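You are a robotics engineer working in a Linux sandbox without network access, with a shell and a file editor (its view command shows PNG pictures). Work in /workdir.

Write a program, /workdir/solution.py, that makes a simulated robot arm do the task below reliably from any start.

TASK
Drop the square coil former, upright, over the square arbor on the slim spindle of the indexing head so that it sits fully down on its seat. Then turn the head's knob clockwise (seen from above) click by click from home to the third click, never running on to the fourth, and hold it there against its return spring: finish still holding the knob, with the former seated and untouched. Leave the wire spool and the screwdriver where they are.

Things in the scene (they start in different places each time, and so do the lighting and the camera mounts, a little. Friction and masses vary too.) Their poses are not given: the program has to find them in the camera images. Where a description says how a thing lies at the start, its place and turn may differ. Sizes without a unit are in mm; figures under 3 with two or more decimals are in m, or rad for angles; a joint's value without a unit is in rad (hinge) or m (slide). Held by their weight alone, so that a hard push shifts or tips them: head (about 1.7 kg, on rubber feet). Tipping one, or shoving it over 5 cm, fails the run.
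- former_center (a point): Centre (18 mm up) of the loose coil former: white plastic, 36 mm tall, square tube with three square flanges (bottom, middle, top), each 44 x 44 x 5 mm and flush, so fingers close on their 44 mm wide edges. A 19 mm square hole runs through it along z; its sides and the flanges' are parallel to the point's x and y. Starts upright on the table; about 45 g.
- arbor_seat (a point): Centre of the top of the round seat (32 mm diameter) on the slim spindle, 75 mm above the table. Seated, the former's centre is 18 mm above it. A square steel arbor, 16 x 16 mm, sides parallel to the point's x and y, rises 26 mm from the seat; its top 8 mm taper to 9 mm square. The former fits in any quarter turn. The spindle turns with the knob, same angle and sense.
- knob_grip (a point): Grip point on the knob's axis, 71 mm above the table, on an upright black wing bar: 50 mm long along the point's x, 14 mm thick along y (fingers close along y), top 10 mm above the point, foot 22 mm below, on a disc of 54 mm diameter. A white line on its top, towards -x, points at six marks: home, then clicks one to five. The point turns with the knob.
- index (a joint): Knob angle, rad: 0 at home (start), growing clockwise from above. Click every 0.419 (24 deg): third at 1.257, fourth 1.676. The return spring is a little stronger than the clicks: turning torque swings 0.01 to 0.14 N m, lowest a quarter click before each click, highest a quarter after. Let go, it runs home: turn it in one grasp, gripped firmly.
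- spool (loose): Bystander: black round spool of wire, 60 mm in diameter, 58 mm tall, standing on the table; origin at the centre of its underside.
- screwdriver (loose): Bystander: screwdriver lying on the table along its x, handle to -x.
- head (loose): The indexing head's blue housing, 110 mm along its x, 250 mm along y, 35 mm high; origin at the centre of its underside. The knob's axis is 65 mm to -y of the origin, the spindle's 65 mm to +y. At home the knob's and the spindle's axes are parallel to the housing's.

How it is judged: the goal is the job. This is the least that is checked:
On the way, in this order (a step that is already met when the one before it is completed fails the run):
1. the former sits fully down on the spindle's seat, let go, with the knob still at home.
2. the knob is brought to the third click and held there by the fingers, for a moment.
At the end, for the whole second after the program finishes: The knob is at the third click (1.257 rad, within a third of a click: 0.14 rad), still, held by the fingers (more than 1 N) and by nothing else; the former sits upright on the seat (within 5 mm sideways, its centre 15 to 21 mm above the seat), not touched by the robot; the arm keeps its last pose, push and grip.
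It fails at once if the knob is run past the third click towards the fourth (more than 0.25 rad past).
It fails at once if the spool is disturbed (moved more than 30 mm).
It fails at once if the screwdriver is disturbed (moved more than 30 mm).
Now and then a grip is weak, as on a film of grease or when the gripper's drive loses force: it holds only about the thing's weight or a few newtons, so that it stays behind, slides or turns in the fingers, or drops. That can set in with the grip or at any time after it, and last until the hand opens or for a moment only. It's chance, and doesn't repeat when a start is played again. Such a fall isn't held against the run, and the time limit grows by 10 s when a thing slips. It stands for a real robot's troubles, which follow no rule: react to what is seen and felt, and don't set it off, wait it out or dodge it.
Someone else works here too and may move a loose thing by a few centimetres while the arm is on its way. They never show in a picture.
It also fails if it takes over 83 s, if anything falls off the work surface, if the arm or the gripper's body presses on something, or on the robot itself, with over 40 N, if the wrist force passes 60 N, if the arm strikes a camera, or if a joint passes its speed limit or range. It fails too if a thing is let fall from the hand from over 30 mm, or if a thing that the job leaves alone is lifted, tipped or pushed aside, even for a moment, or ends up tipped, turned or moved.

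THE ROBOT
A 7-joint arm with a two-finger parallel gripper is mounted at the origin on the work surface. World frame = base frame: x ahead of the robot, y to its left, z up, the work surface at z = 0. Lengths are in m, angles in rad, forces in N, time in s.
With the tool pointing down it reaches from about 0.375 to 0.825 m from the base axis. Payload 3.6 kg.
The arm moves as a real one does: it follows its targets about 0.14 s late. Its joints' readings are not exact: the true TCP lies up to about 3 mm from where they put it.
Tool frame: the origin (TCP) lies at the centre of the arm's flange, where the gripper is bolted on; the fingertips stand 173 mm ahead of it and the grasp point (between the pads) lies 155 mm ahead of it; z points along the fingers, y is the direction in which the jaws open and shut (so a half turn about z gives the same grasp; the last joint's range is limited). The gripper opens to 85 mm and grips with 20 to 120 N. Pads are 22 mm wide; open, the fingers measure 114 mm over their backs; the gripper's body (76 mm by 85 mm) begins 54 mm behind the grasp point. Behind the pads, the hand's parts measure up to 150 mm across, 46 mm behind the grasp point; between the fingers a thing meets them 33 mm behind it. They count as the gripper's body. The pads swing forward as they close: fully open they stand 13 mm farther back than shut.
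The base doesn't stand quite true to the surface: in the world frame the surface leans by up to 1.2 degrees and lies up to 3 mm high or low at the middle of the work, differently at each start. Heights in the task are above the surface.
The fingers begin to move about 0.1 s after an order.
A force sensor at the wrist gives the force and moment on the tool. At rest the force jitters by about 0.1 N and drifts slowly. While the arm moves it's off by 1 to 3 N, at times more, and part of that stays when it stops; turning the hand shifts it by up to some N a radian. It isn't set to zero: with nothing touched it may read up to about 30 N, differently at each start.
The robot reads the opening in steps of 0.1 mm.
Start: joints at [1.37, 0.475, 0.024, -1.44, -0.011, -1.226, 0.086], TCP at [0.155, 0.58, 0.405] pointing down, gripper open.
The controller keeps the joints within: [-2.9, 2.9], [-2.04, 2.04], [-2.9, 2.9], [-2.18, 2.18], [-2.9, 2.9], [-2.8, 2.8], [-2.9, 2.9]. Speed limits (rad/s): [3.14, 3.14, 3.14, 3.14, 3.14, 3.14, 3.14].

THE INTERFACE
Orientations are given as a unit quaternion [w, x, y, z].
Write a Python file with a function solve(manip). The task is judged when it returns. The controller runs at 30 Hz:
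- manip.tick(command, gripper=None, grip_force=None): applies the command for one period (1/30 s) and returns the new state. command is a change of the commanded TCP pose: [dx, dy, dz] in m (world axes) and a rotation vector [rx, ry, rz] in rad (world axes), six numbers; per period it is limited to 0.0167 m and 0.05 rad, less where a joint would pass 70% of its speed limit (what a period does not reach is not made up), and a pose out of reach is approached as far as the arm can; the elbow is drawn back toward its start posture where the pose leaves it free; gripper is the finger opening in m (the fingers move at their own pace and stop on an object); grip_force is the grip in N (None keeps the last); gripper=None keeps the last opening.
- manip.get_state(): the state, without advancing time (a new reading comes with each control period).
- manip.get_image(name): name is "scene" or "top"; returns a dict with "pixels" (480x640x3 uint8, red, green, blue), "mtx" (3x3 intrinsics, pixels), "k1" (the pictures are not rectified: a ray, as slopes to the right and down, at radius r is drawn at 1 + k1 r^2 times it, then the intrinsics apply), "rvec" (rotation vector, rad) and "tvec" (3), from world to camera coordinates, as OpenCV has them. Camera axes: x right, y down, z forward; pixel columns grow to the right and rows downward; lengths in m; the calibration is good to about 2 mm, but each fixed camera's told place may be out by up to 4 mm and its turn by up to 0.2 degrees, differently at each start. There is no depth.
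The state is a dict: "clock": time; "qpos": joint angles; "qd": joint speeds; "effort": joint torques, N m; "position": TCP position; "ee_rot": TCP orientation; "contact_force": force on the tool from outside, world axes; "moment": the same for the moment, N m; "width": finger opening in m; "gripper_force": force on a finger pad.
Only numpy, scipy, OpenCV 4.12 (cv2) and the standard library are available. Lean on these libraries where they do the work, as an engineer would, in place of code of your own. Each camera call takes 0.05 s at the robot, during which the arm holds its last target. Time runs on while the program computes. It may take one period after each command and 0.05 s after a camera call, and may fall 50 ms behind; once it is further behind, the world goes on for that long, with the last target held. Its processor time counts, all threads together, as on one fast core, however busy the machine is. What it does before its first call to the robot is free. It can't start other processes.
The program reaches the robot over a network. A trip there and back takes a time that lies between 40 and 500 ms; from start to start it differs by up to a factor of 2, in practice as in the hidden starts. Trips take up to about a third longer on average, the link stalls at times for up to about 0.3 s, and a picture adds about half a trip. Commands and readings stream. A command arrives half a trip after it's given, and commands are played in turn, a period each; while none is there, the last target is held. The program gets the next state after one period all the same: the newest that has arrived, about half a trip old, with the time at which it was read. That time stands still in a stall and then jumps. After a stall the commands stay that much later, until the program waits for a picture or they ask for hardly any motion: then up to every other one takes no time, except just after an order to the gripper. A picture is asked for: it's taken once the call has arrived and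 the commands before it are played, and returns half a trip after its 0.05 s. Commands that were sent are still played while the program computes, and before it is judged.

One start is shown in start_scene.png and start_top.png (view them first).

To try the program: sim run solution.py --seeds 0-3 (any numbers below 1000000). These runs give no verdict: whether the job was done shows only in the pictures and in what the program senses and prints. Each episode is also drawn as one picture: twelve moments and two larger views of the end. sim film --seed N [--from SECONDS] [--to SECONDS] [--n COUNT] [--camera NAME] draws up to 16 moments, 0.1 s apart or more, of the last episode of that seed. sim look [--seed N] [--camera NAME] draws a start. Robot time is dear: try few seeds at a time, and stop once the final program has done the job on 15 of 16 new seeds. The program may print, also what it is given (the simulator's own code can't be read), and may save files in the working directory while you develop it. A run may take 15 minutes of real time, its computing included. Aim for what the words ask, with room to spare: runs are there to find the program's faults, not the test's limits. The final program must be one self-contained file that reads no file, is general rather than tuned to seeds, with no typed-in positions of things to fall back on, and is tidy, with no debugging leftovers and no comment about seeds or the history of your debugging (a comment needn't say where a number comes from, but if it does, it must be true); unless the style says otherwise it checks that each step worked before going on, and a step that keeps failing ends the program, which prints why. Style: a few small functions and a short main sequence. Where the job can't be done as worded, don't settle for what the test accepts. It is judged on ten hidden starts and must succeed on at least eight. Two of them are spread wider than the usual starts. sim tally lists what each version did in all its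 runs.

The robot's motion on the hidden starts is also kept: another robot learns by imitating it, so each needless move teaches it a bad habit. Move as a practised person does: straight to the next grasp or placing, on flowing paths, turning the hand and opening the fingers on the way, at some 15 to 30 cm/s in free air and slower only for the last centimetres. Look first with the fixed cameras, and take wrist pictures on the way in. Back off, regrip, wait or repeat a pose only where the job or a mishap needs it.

View /workdir/start_scene.png

View /workdir/start_top.png

```bash
cd /workdir; ls -la; sim --help; sim run --help; sim look --help; sim film --help; nproc; python3 -c "import cv2,scipy,numpy;print(cv2.__version__,scipy.__version__,numpy.__version__)"
```

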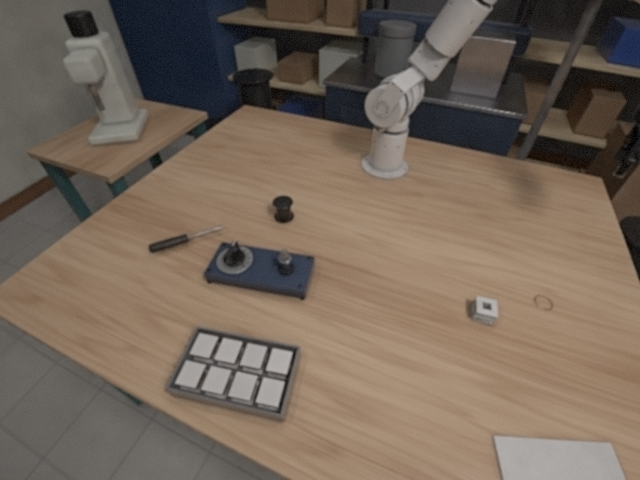

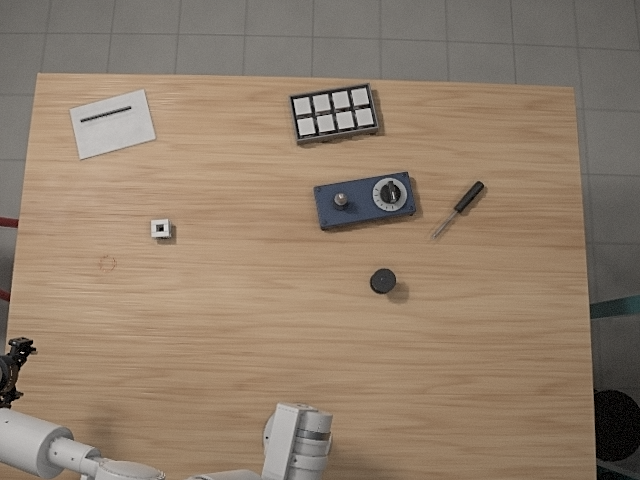

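```text
total 780
drwxr-xr-x  3 agent agent   4096 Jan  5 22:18 .
drwxr-xr-x 23 root  root    4096 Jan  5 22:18 ..
drwxr-xr-x  2 agent agent   4096 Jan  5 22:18 pics
-rw-r--r--  1 agent agent 384154 Jan  1  1970 start_scene.png
-rw-r--r--  1 agent agent 400930 Jan  1  1970 start_top.png
usage: sim [-h] {run,look,film,tally} ...

positional arguments:
  {run,look,film,tally}

options:
  -h, --help            show this help message and exit
usage: sim run [-h] [--seeds SEEDS] [--film] program

positional arguments:
  program

options:
  -h, --help     show this help message and exit
  --seeds SEEDS
  --film
usage: sim look [-h] [--seed SEED] [--camera CAMERA]

options:
  -h, --help       show this help message and exit
  --seed SEED
  --camera CAMERA
usage: sim film [-h] [--seed SEED] [--from START] [--to STOP] [--n N]
                [--camera CAMERA]

options:
  -h, --help       show this help message and exit
  --seed SEED
  --from START
  --to STOP
  --n N
  --camera CAMERA
4
4.12.0 1.16.1 2.3.5
```

```bash
cd /workdir; mkdir -p data; cat > grab.py <<'E'
import numpy as np, pickle, time
def solve(manip):
    s=manip.get_state(); print(s)
    out={'s':s,'top':[],'scene':[]}
    for i in range(3):
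        for n in ('top','scene'):
            out[n].append(manip.get_image(n)); print(n,manip.get_state()['clock'])
    for n in ('top','scene'):
        print({k:v for k,v in out[n][0].items() if k!='pixels'})
    pickle.dump(out,open('/workdir/data/g_%d.pkl'%(abs(out['top'][0]['tvec'][0])*1e7),'wb'))
E
time sim run grab.py --seeds 0-3; ls -la data pics; sim look --seed 5; sim tally
```

```text
seed 0: ran (3.08 s)
  peaks (forces smoothed over 0.04 s; joint_speed as a share of its limit): {'wrist_N': 0.01, 'joint_speed': 0.0}
  printed:
    {'clock': 0.0, 'qpos': array([ 1.36850171,  0.47555028,  0.0264315 , -1.44377396, -0.00816395,
           -1.22403861,  0.08437762]), 'qd': array([-9.41053446e-04, -8.14299357e-04, -1.04881225e-03, -2.61234676e-04,
            4.46583383e-04,  1.62165594e-03, -1.91012697e-05]), 'effort': array([-7.39538565e-02, -4.87117743e+01, -2.47939301e+00,  1.35721858e+01,
           -1.22612912e+00, -2.82767236e-02,  2.15815542e-02]), 'position': array([0.15417732, 0.57925081, 0.4030317 ]), 'ee_rot': array([-0.00109457,  0.79279497,  0.60948387, -0.00208428]), 'contact_force': array([  6.08706841,  11.7998448 , -19.77115032]), 'moment': array([ 0.30150754, -0.37472477, -0.13197089]), 'gripper_force': 0.0, 'width': 0.085455}
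    top 0.225
    scene 0.525
    top 0.8167
    scene 1.0917
    top 1.3833
    scene 1.7083
    {'mtx': array([[612.40426074,   0.        , 308.80606216],
           [  0.        , 612.40426074, 236.23289272],
           [  0.        ,   0.        ,   1.        ]]), 'k1': -0.08496890620152586, 'rvec': array([ 2.0797741 , -2.12325184,  0.21783314]), 'tvec': array([-0.01992227,  0.51997703,  1.46364607])}
    {'mtx': array([[318.49075719,   0.        , 322.66924448],
           [  0.        , 318.49075719, 233.90727573],
           [  0.        ,   0.        ,   1.        ]]), 'k1': -0.04189897474641809, 'rvec': array([ 1.4650643 ,  2.15262212, -0.80296313]), 'tvec': array([ 0.19571947, -0.30026448,  1.13000984])}
seed 1: ran (2.83 s)
  peaks (forces smoothed over 0.04 s; joint_speed as a share of its limit): {'wrist_N': 0.54, 'joint_speed': 0.0}
  printed:
    {'clock': 0.0, 'qpos': array([ 1.37374934,  0.47921248,  0.02636318, -1.4437874 , -0.00826148,
           -1.22556929,  0.08666955]), 'qd': array([-8.61660101e-03, -1.02436544e-03, -3.31180967e-03,  1.09250237e-03,
           -1.30276147e-03,  4.80058140e-05,  7.56668133e-04]), 'effort': array([-1.14986289e+00, -3.66139410e+01, -2.44148181e+00,  1.37246613e+01,
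           -1.16332858e+00,  1.58092885e-01,  2.12615401e-02]), 'position': array([0.15125102, 0.5803732 , 0.40084386]), 'ee_rot': array([ 6.84202949e-04,  7.91898792e-01,  6.10638901e-01, -3.99593814e-03]), 'contact_force': array([  1.78495773, -11.17748174,  -5.09632517]), 'moment': array([-0.12857133,  0.03037625, -0.12157326]), 'gripper_force': 0.0, 'width': 0.085455}
    top 0.1833
    scene 0.425
    top 0.6917
    scene 0.975
    top 1.2167
    scene 1.4667
    {'mtx': array([[612.40426074,   0.        , 308.80606216],
           [  0.        , 612.40426074, 236.23289272],
           [  0.        ,   0.        ,   1.        ]]), 'k1': -0.08496890620152586, 'rvec': array([ 2.072952  , -2.14838734,  0.2160291 ]), 'tvec': array([0.00229715, 0.51938718, 1.49130353])}
    {'mtx': array([[318.49075719,   0.        , 322.66924448],
           [  0.        , 318.49075719, 233.90727573],
           [  0.        ,   0.        ,   1.        ]]), 'k1': -0.04189897474641809, 'rvec': array([ 1.50584765,  2.06856892, -0.82538814]), 'tvec': array([ 0.1572405 , -0.30109559,  1.11698897])}
seed 2: ran (3.37 s)
  peaks (forces smoothed over 0.04 s; joint_speed as a share of its limit): {'wrist_N': 0.01, 'joint_speed': 0.0}
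  printed:
    {'clock': 0.0, 'qpos': array([ 1.36697451,  0.47555297,  0.02643954, -1.44041844, -0.00813868,
           -1.22394135,  0.08425383]), 'qd': array([ 4.58785139e-04, -8.76240013e-05,  1.00092371e-03, -7.37991099e-04,
            7.29594036e-04,  1.01381704e-03,  8.00973966e-05]), 'effort': array([ 6.56593091e-02, -4.88786678e+01, -2.49022706e+00,  1.88658105e+01,
           -1.23067921e+00,  3.54145027e-02, -3.75323507e-03]), 'position': array([0.15523909, 0.57994271, 0.40427846]), 'ee_rot': array([-0.00226431,  0.79323296,  0.60891352, -0.00081396]), 'contact_force': array([ -0.45421587,  -4.31822908, -16.9479976 ]), 'moment': array([ 0.12888116,  0.24201122, -0.06590777]), 'gripper_force': 0.0, 'width': 0.085455}
    top 0.2417
    scene 0.5917
    top 0.9417
    scene 1.2917
    top 1.625
    scene 1.9417
    {'mtx': array([[612.40426074,   0.        , 308.80606216],
           [  0.        , 612.40426074, 236.23289272],
           [  0.        ,   0.        ,   1.        ]]), 'k1': -0.08496890620152586, 'rvec': array([ 2.02199174, -2.1787287 ,  0.2334813 ]), 'tvec': array([0.00951802, 0.52287484, 1.48341968])}
    {'mtx': array([[318.49075719,   0.        , 322.66924448],
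           [  0.        , 318.49075719, 233.90727573],
           [  0.        ,   0.        ,   1.        ]]), 'k1': -0.04189897474641809, 'rvec': array([ 1.46642098,  2.15204623, -0.83887744]), 'tvec': array([ 0.21996137, -0.3071543 ,  1.13212211])}
seed 3: ran (3.45 s)
  peaks (forces smoothed over 0.04 s; joint_speed as a share of its limit): {'wrist_N': 0.36, 'joint_speed': 0.0}
  printed:
    {'clock': 0.0, 'qpos': array([ 1.36598321,  0.47555273,  0.02654325, -1.44379841, -0.00810324,
           -1.22389115,  0.08425754]), 'qd': array([-0.00230965,  0.00014067, -0.00160141, -0.00026006, -0.00029906,
           -0.00101723, -0.0002447 ]), 'effort': array([ 7.24526156e-01, -4.86280102e+01, -2.33636560e+00,  1.35936585e+01,
           -1.20530583e+00,  2.10402379e-02,  2.61501451e-02]), 'position': array([0.1555816 , 0.5788962 , 0.40301256]), 'ee_rot': array([-0.00117829,  0.79350132,  0.60856385, -0.00207426]), 'contact_force': array([ 5.54780717, -0.05866992,  0.44707061]), 'moment': array([ 0.00112124, -0.07461758, -0.04390327]), 'gripper_force': 0.0, 'width': 0.085455}
    top 0.2583
    scene 0.6083
    top 0.9333
    scene 1.325
    top 1.7083
    scene 2.0583
    {'mtx': array([[612.40426074,   0.        , 308.80606216],
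           [  0.        , 612.40426074, 236.23289272],
           [  0.        ,   0.        ,   1.        ]]), 'k1': -0.08496890620152586, 'rvec': array([ 2.12471023, -2.07834831,  0.21712122]), 'tvec': array([-0.01493451,  0.49868888,  1.48414728])}
    {'mtx': array([[318.49075719,   0.        , 322.66924448],
           [  0.        , 318.49075719, 233.90727573],
           [  0.        ,   0.        ,   1.        ]]), 'k1': -0.04189897474641809, 'rvec': array([ 1.49890223,  2.14670335, -0.81361898]), 'tvec': array([ 0.20529142, -0.31874689,  1.12301659])}
4 run
data:
total 21624
drwxr-xr-x 2 agent agent    4096 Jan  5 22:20 .
drwxr-xr-x 4 agent agent    4096 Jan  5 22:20 ..
-rw-r--r-- 1 agent agent 5532117 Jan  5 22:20 g_149345.pkl
-rw-r--r-- 1 agent agent 5532117 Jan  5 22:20 g_199222.pkl
-rw-r--r-- 1 agent agent 5532117 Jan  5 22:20 g_22971.pkl
-rw-r--r-- 1 agent agent 5532117 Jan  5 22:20 g_95180.pkl

pics:
total 8
drwxr-xr-x 2 agent agent 4096 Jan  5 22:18 .
drwxr-xr-x 4 agent agent 4096 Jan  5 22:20 ..
picture: /workdir/pics/look_1.png
version 1, grab.py: 4 runs, on seeds 0-3; peak wrist force 0 N, highest fall 0 mm, largest shift of a thing to be left alone 0 mm
The program as it stands hasn't run.

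real	0m4.540s
user	0m0.016s
sys	0m0.008s
```

```bash
cd /workdir; mv data/g_199222.pkl data/g0.pkl; mv data/g_22971.pkl data/g1.pkl; mv data/g_95180.pkl data/g2.pkl; mv data/g_149345.pkl data/g3.pkl
python3 -c "
import pickle,cv2,numpy as np
rows=[]
for i in range(4):
    d=pickle.load(open(f'data/g{i}.pkl','rb'))
    rows.append(np.hstack([d[n][0]['pixels'] for n in ('top','scene')]))
    for n in ('top','scene'): print(np.std(d[n][0]['pixels'].astype(float)-d[n][1]['pixels'])/1.414)
cv2.imwrite('pics/a.png',np.vstack(rows)[...,::-1])
print(cv2.imread('pics/look_1.png').shape)
"
```

View /workdir/pics/a.png

View /workdir/pics/look_1.png

```text
2.2195793342887518
1.7308594670276984
2.332681545293018
1.8916240186384894
2.589889886122575
1.8489375710021236
2.392182027053044
1.8446638550158723
(480, 640, 3)
```

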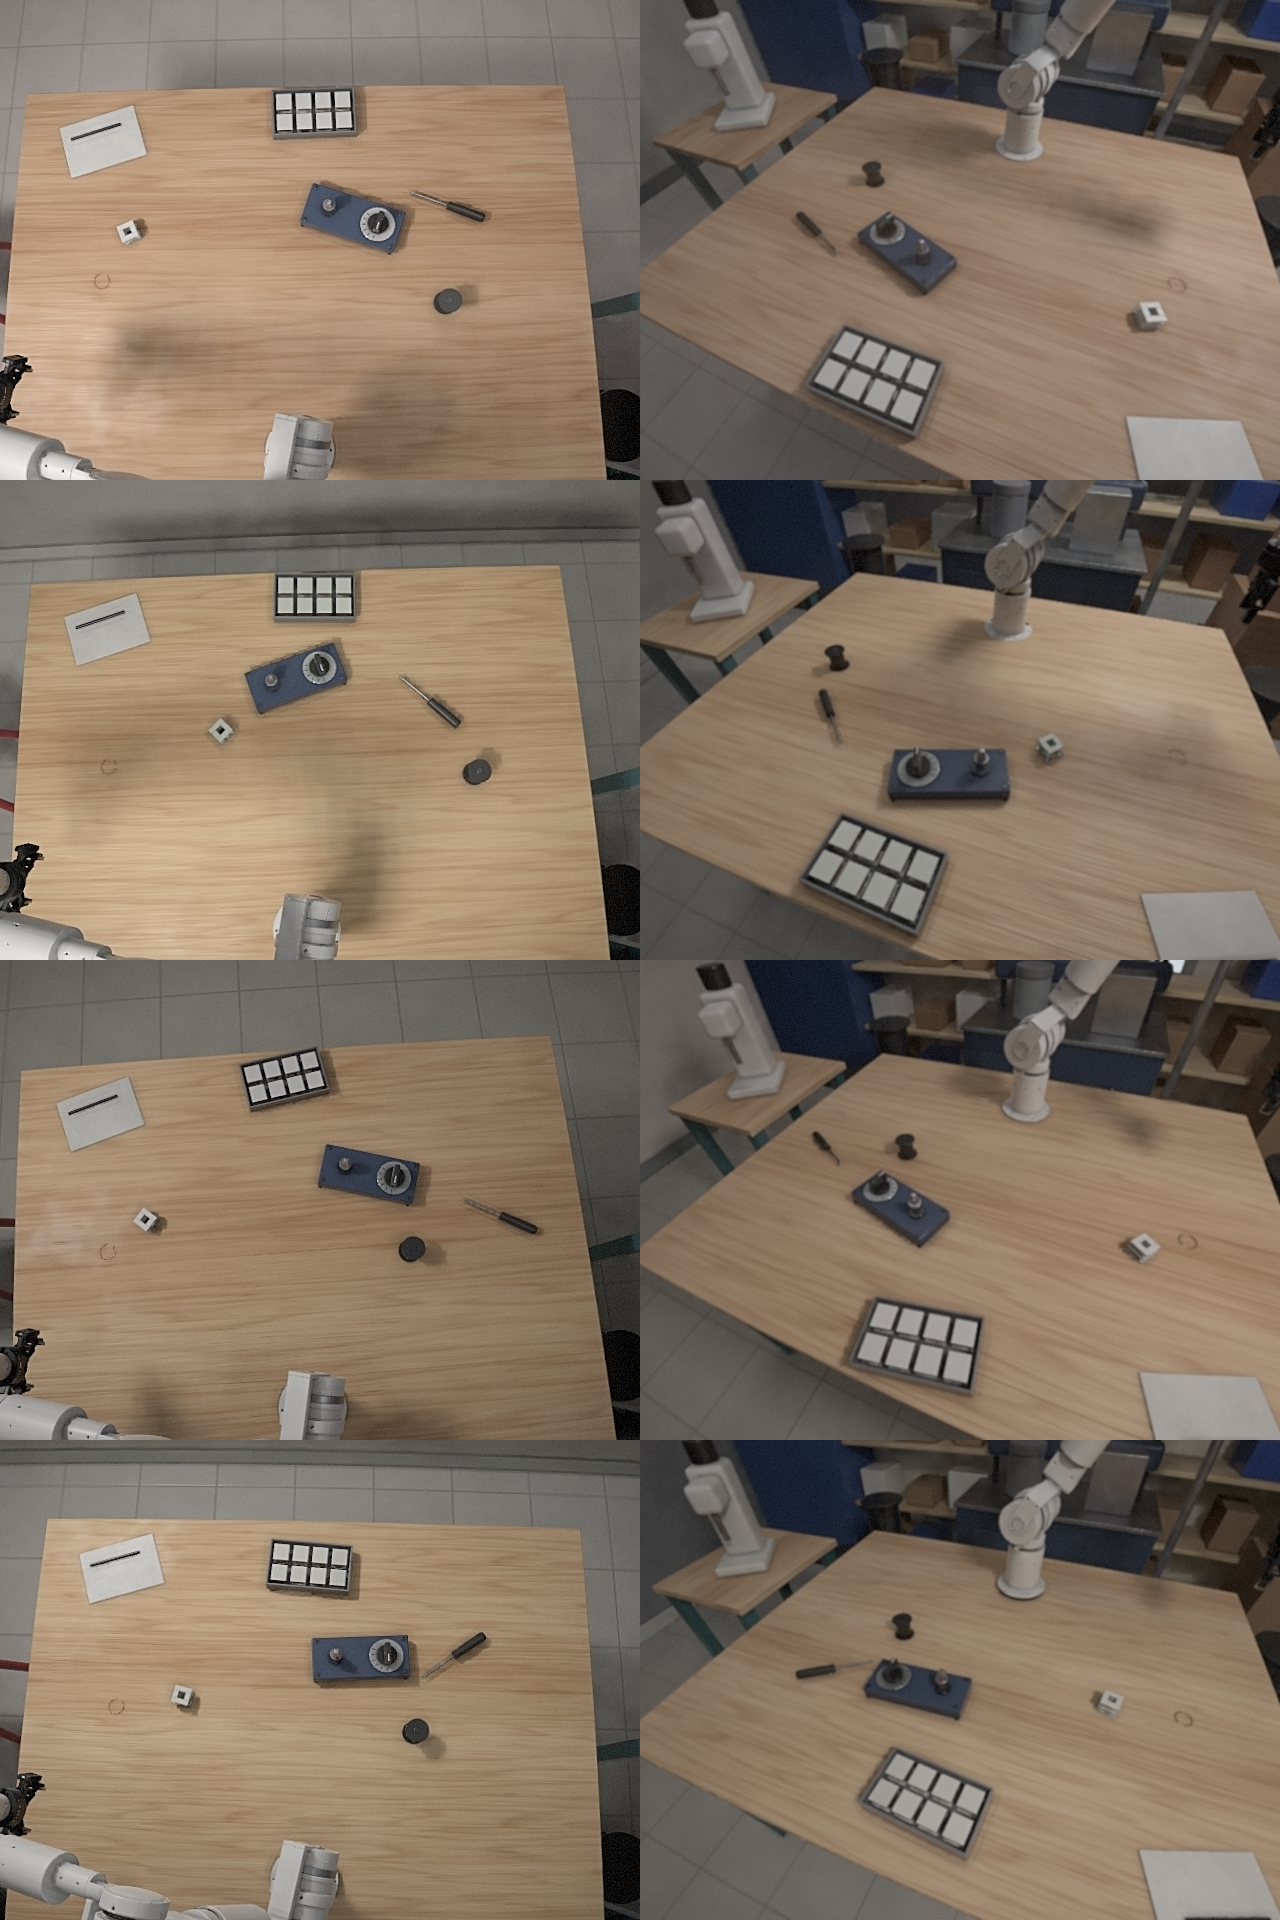

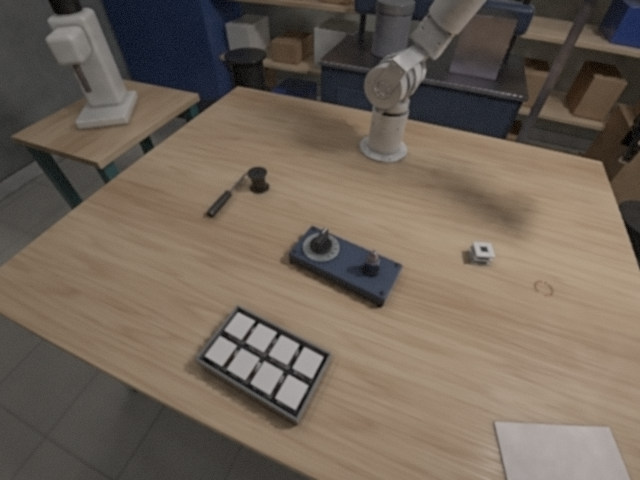

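```bash
cd /workdir; cat > zoom.py <<'E'
import pickle,cv2,numpy as np
C={0:[(353,218),(129,231),(267,250),(512,315)],1:[(296,198),(221,251),(308,292),(409,267)],2:[(369,214),(146,260),(260,247),(503,287)]}
rows=[]
for i in C:
    d=pickle.load(open(f'data/g{i}.pkl','rb'))
    r=[]
    for k,(x,y) in enumerate(C[i]):
        n='top' if k<2 else 'scene'
        im=np.mean([a['pixels'] for a in d[n]],0).astype(np.uint8)
        w=64 if k%2==0 else 20
        r.append(cv2.resize(im[y-42:y+42,x-w:x+w],None,fx=6,fy=6,interpolation=cv2.INTER_CUBIC))
    rows.append(np.hstack(r))
cv2.imwrite('pics/a.png',np.vstack(rows)[...,::-1])
E
python3 zoom.py
```

View /workdir/pics/a.png

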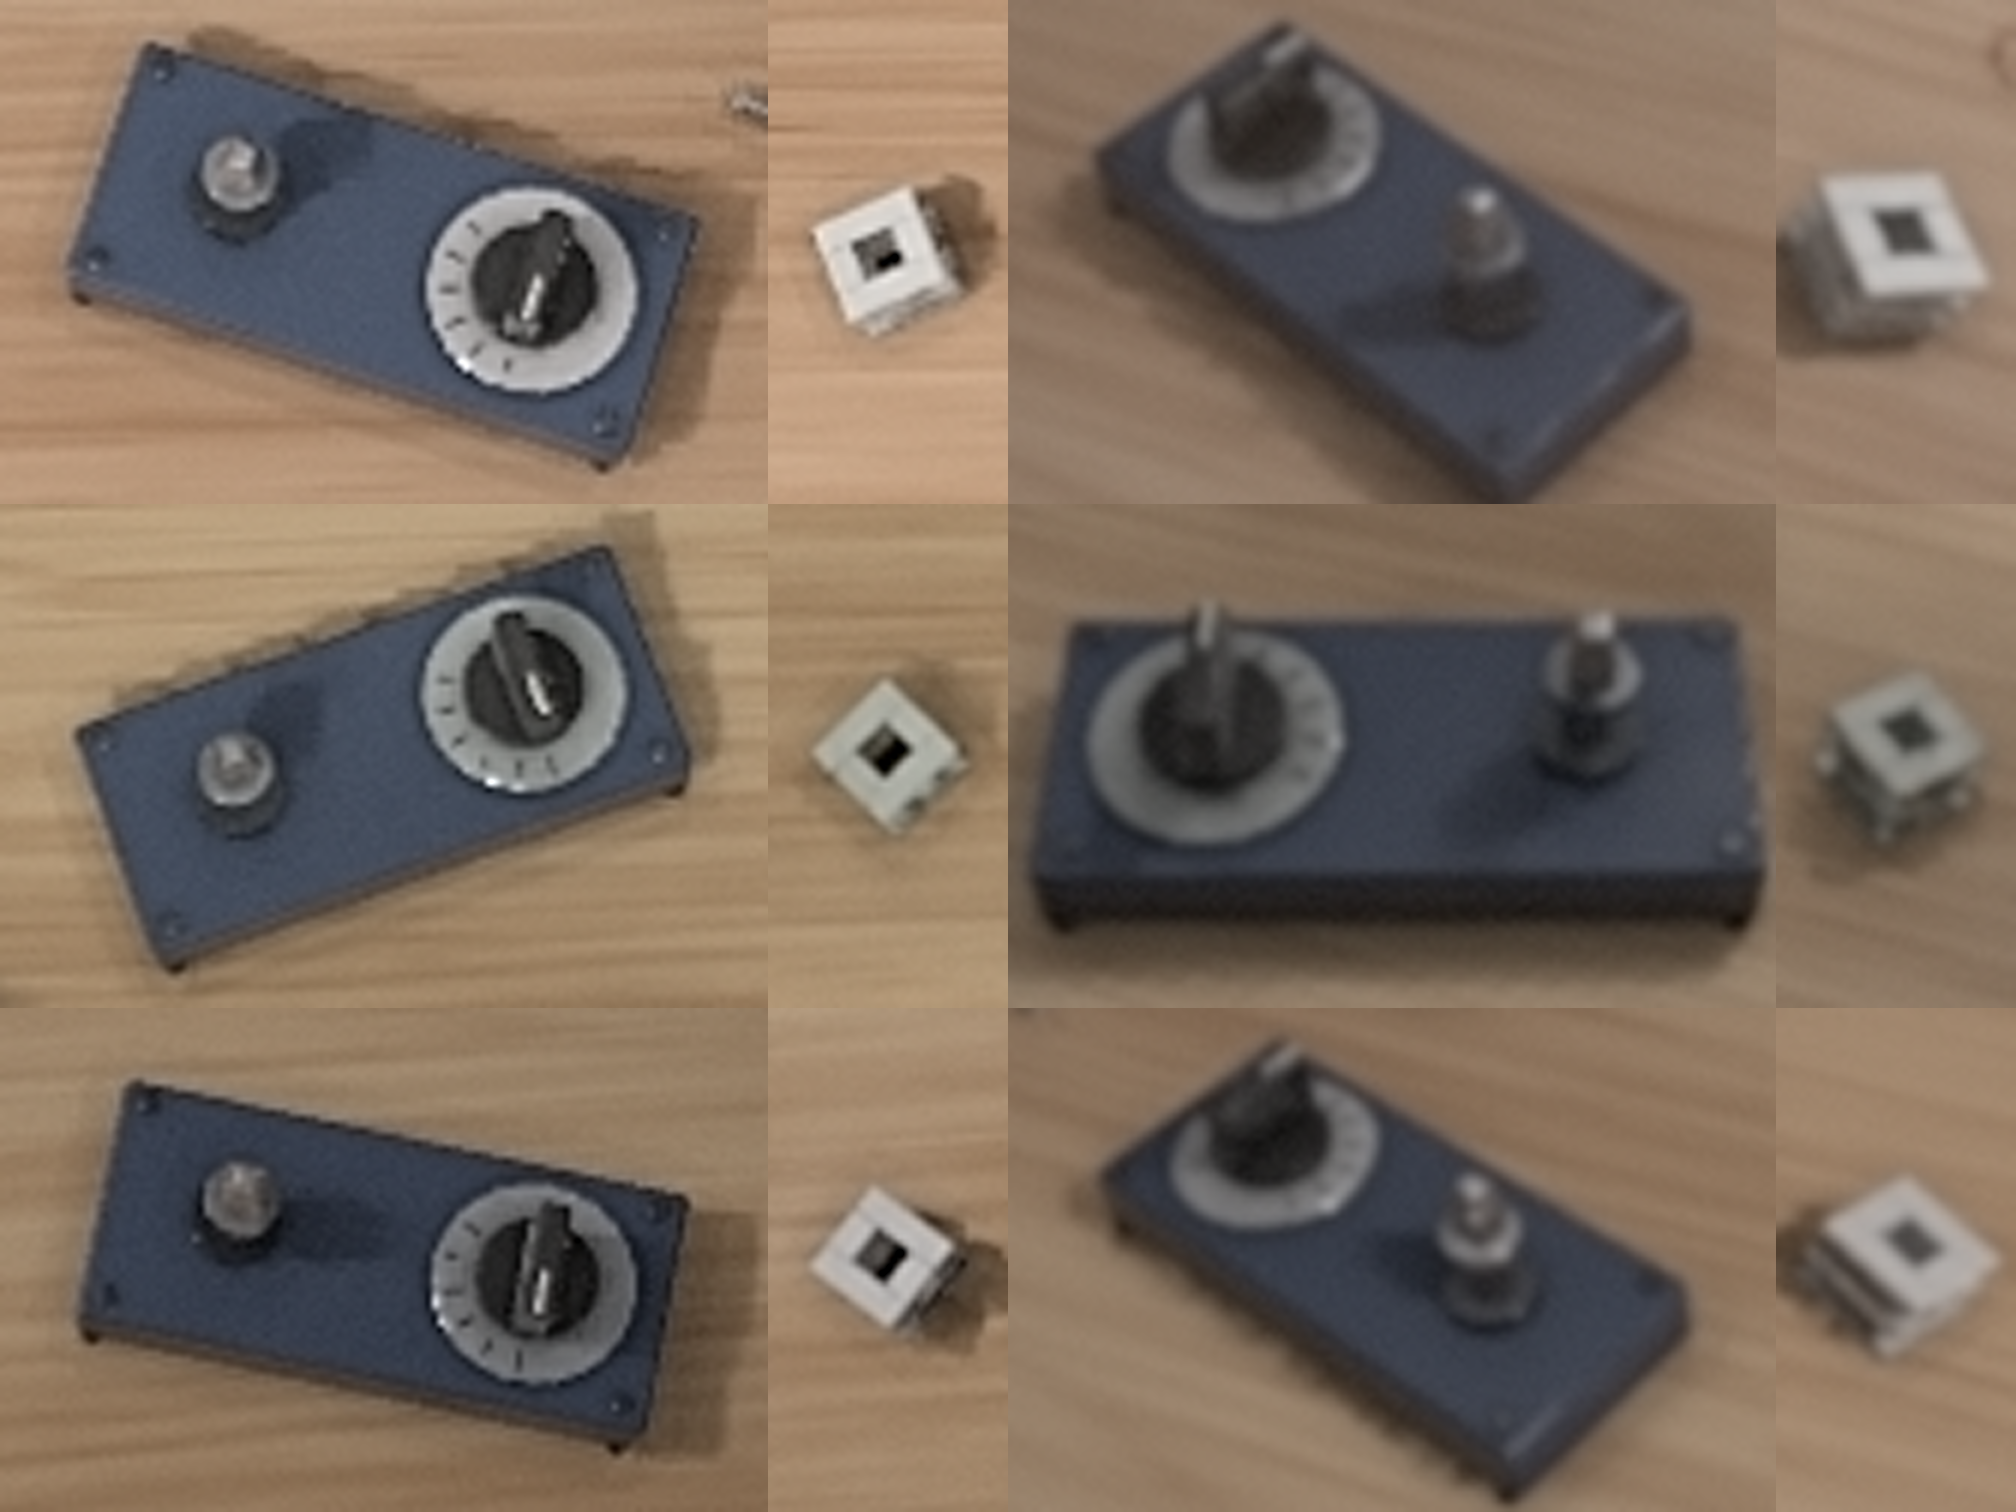

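```bash
cd /workdir; for s in $(seq 10 29); do f=$(sim look --seed $s --camera top | awk '{print $2}'); mv $f data/top_$s.png; done
python3 -c "
import pickle,cv2,numpy as np
for i in range(4):
    d=pickle.load(open(f'data/g{i}.pkl','rb'))
    for n in ('top','scene'):
        c=d[n][0];R=cv2.Rodrigues(c['rvec'])[0];print(n,-R.T@c['tvec'],R[2])
ims=[cv2.resize(cv2.imread(f'data/top_{s}.png')[50:400],None,fx=.75,fy=.75,interpolation=cv2.INTER_AREA) for s in range(10,30)]
cv2.imwrite('pics/a.png',np.vstack([np.hstack(ims[i:i+4]) for i in range(0,20,4)]))
"; sim tally
```

View /workdir/pics/a.png

```text
top [ 0.19121991 -0.04393282  1.5409535 ] [ 0.21590663  0.00872107 -0.97637507]
scene [0.98307929 0.15936875 0.64307372] [-0.62307385 -0.22803946 -0.74818245]
top [ 0.20155932 -0.01524696  1.56617238] [ 2.05521521e-01 -6.56424850e-04 -9.78652376e-01]
scene [0.99467136 0.14517285 0.59380234] [-0.66341098 -0.2033958  -0.72008057]
top [ 0.17982821 -0.02074235  1.56245135] [ 0.22195952 -0.00566131 -0.97503945]
scene [1.00058603 0.16234659 0.62999874] [-0.62573658 -0.25127555 -0.73845401]
top [ 0.16759913 -0.02496115  1.55656489] [ 0.21534144  0.01366971 -0.97644314]
scene [0.98884275 0.15153667 0.63571775] [-0.61648942 -0.23354235 -0.75193003]
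version 1, grab.py: 4 runs, on seeds 0-3; peak wrist force 0 N, highest fall 0 mm, largest shift of a thing to be left alone 0 mm
The program as it stands hasn't run.
```

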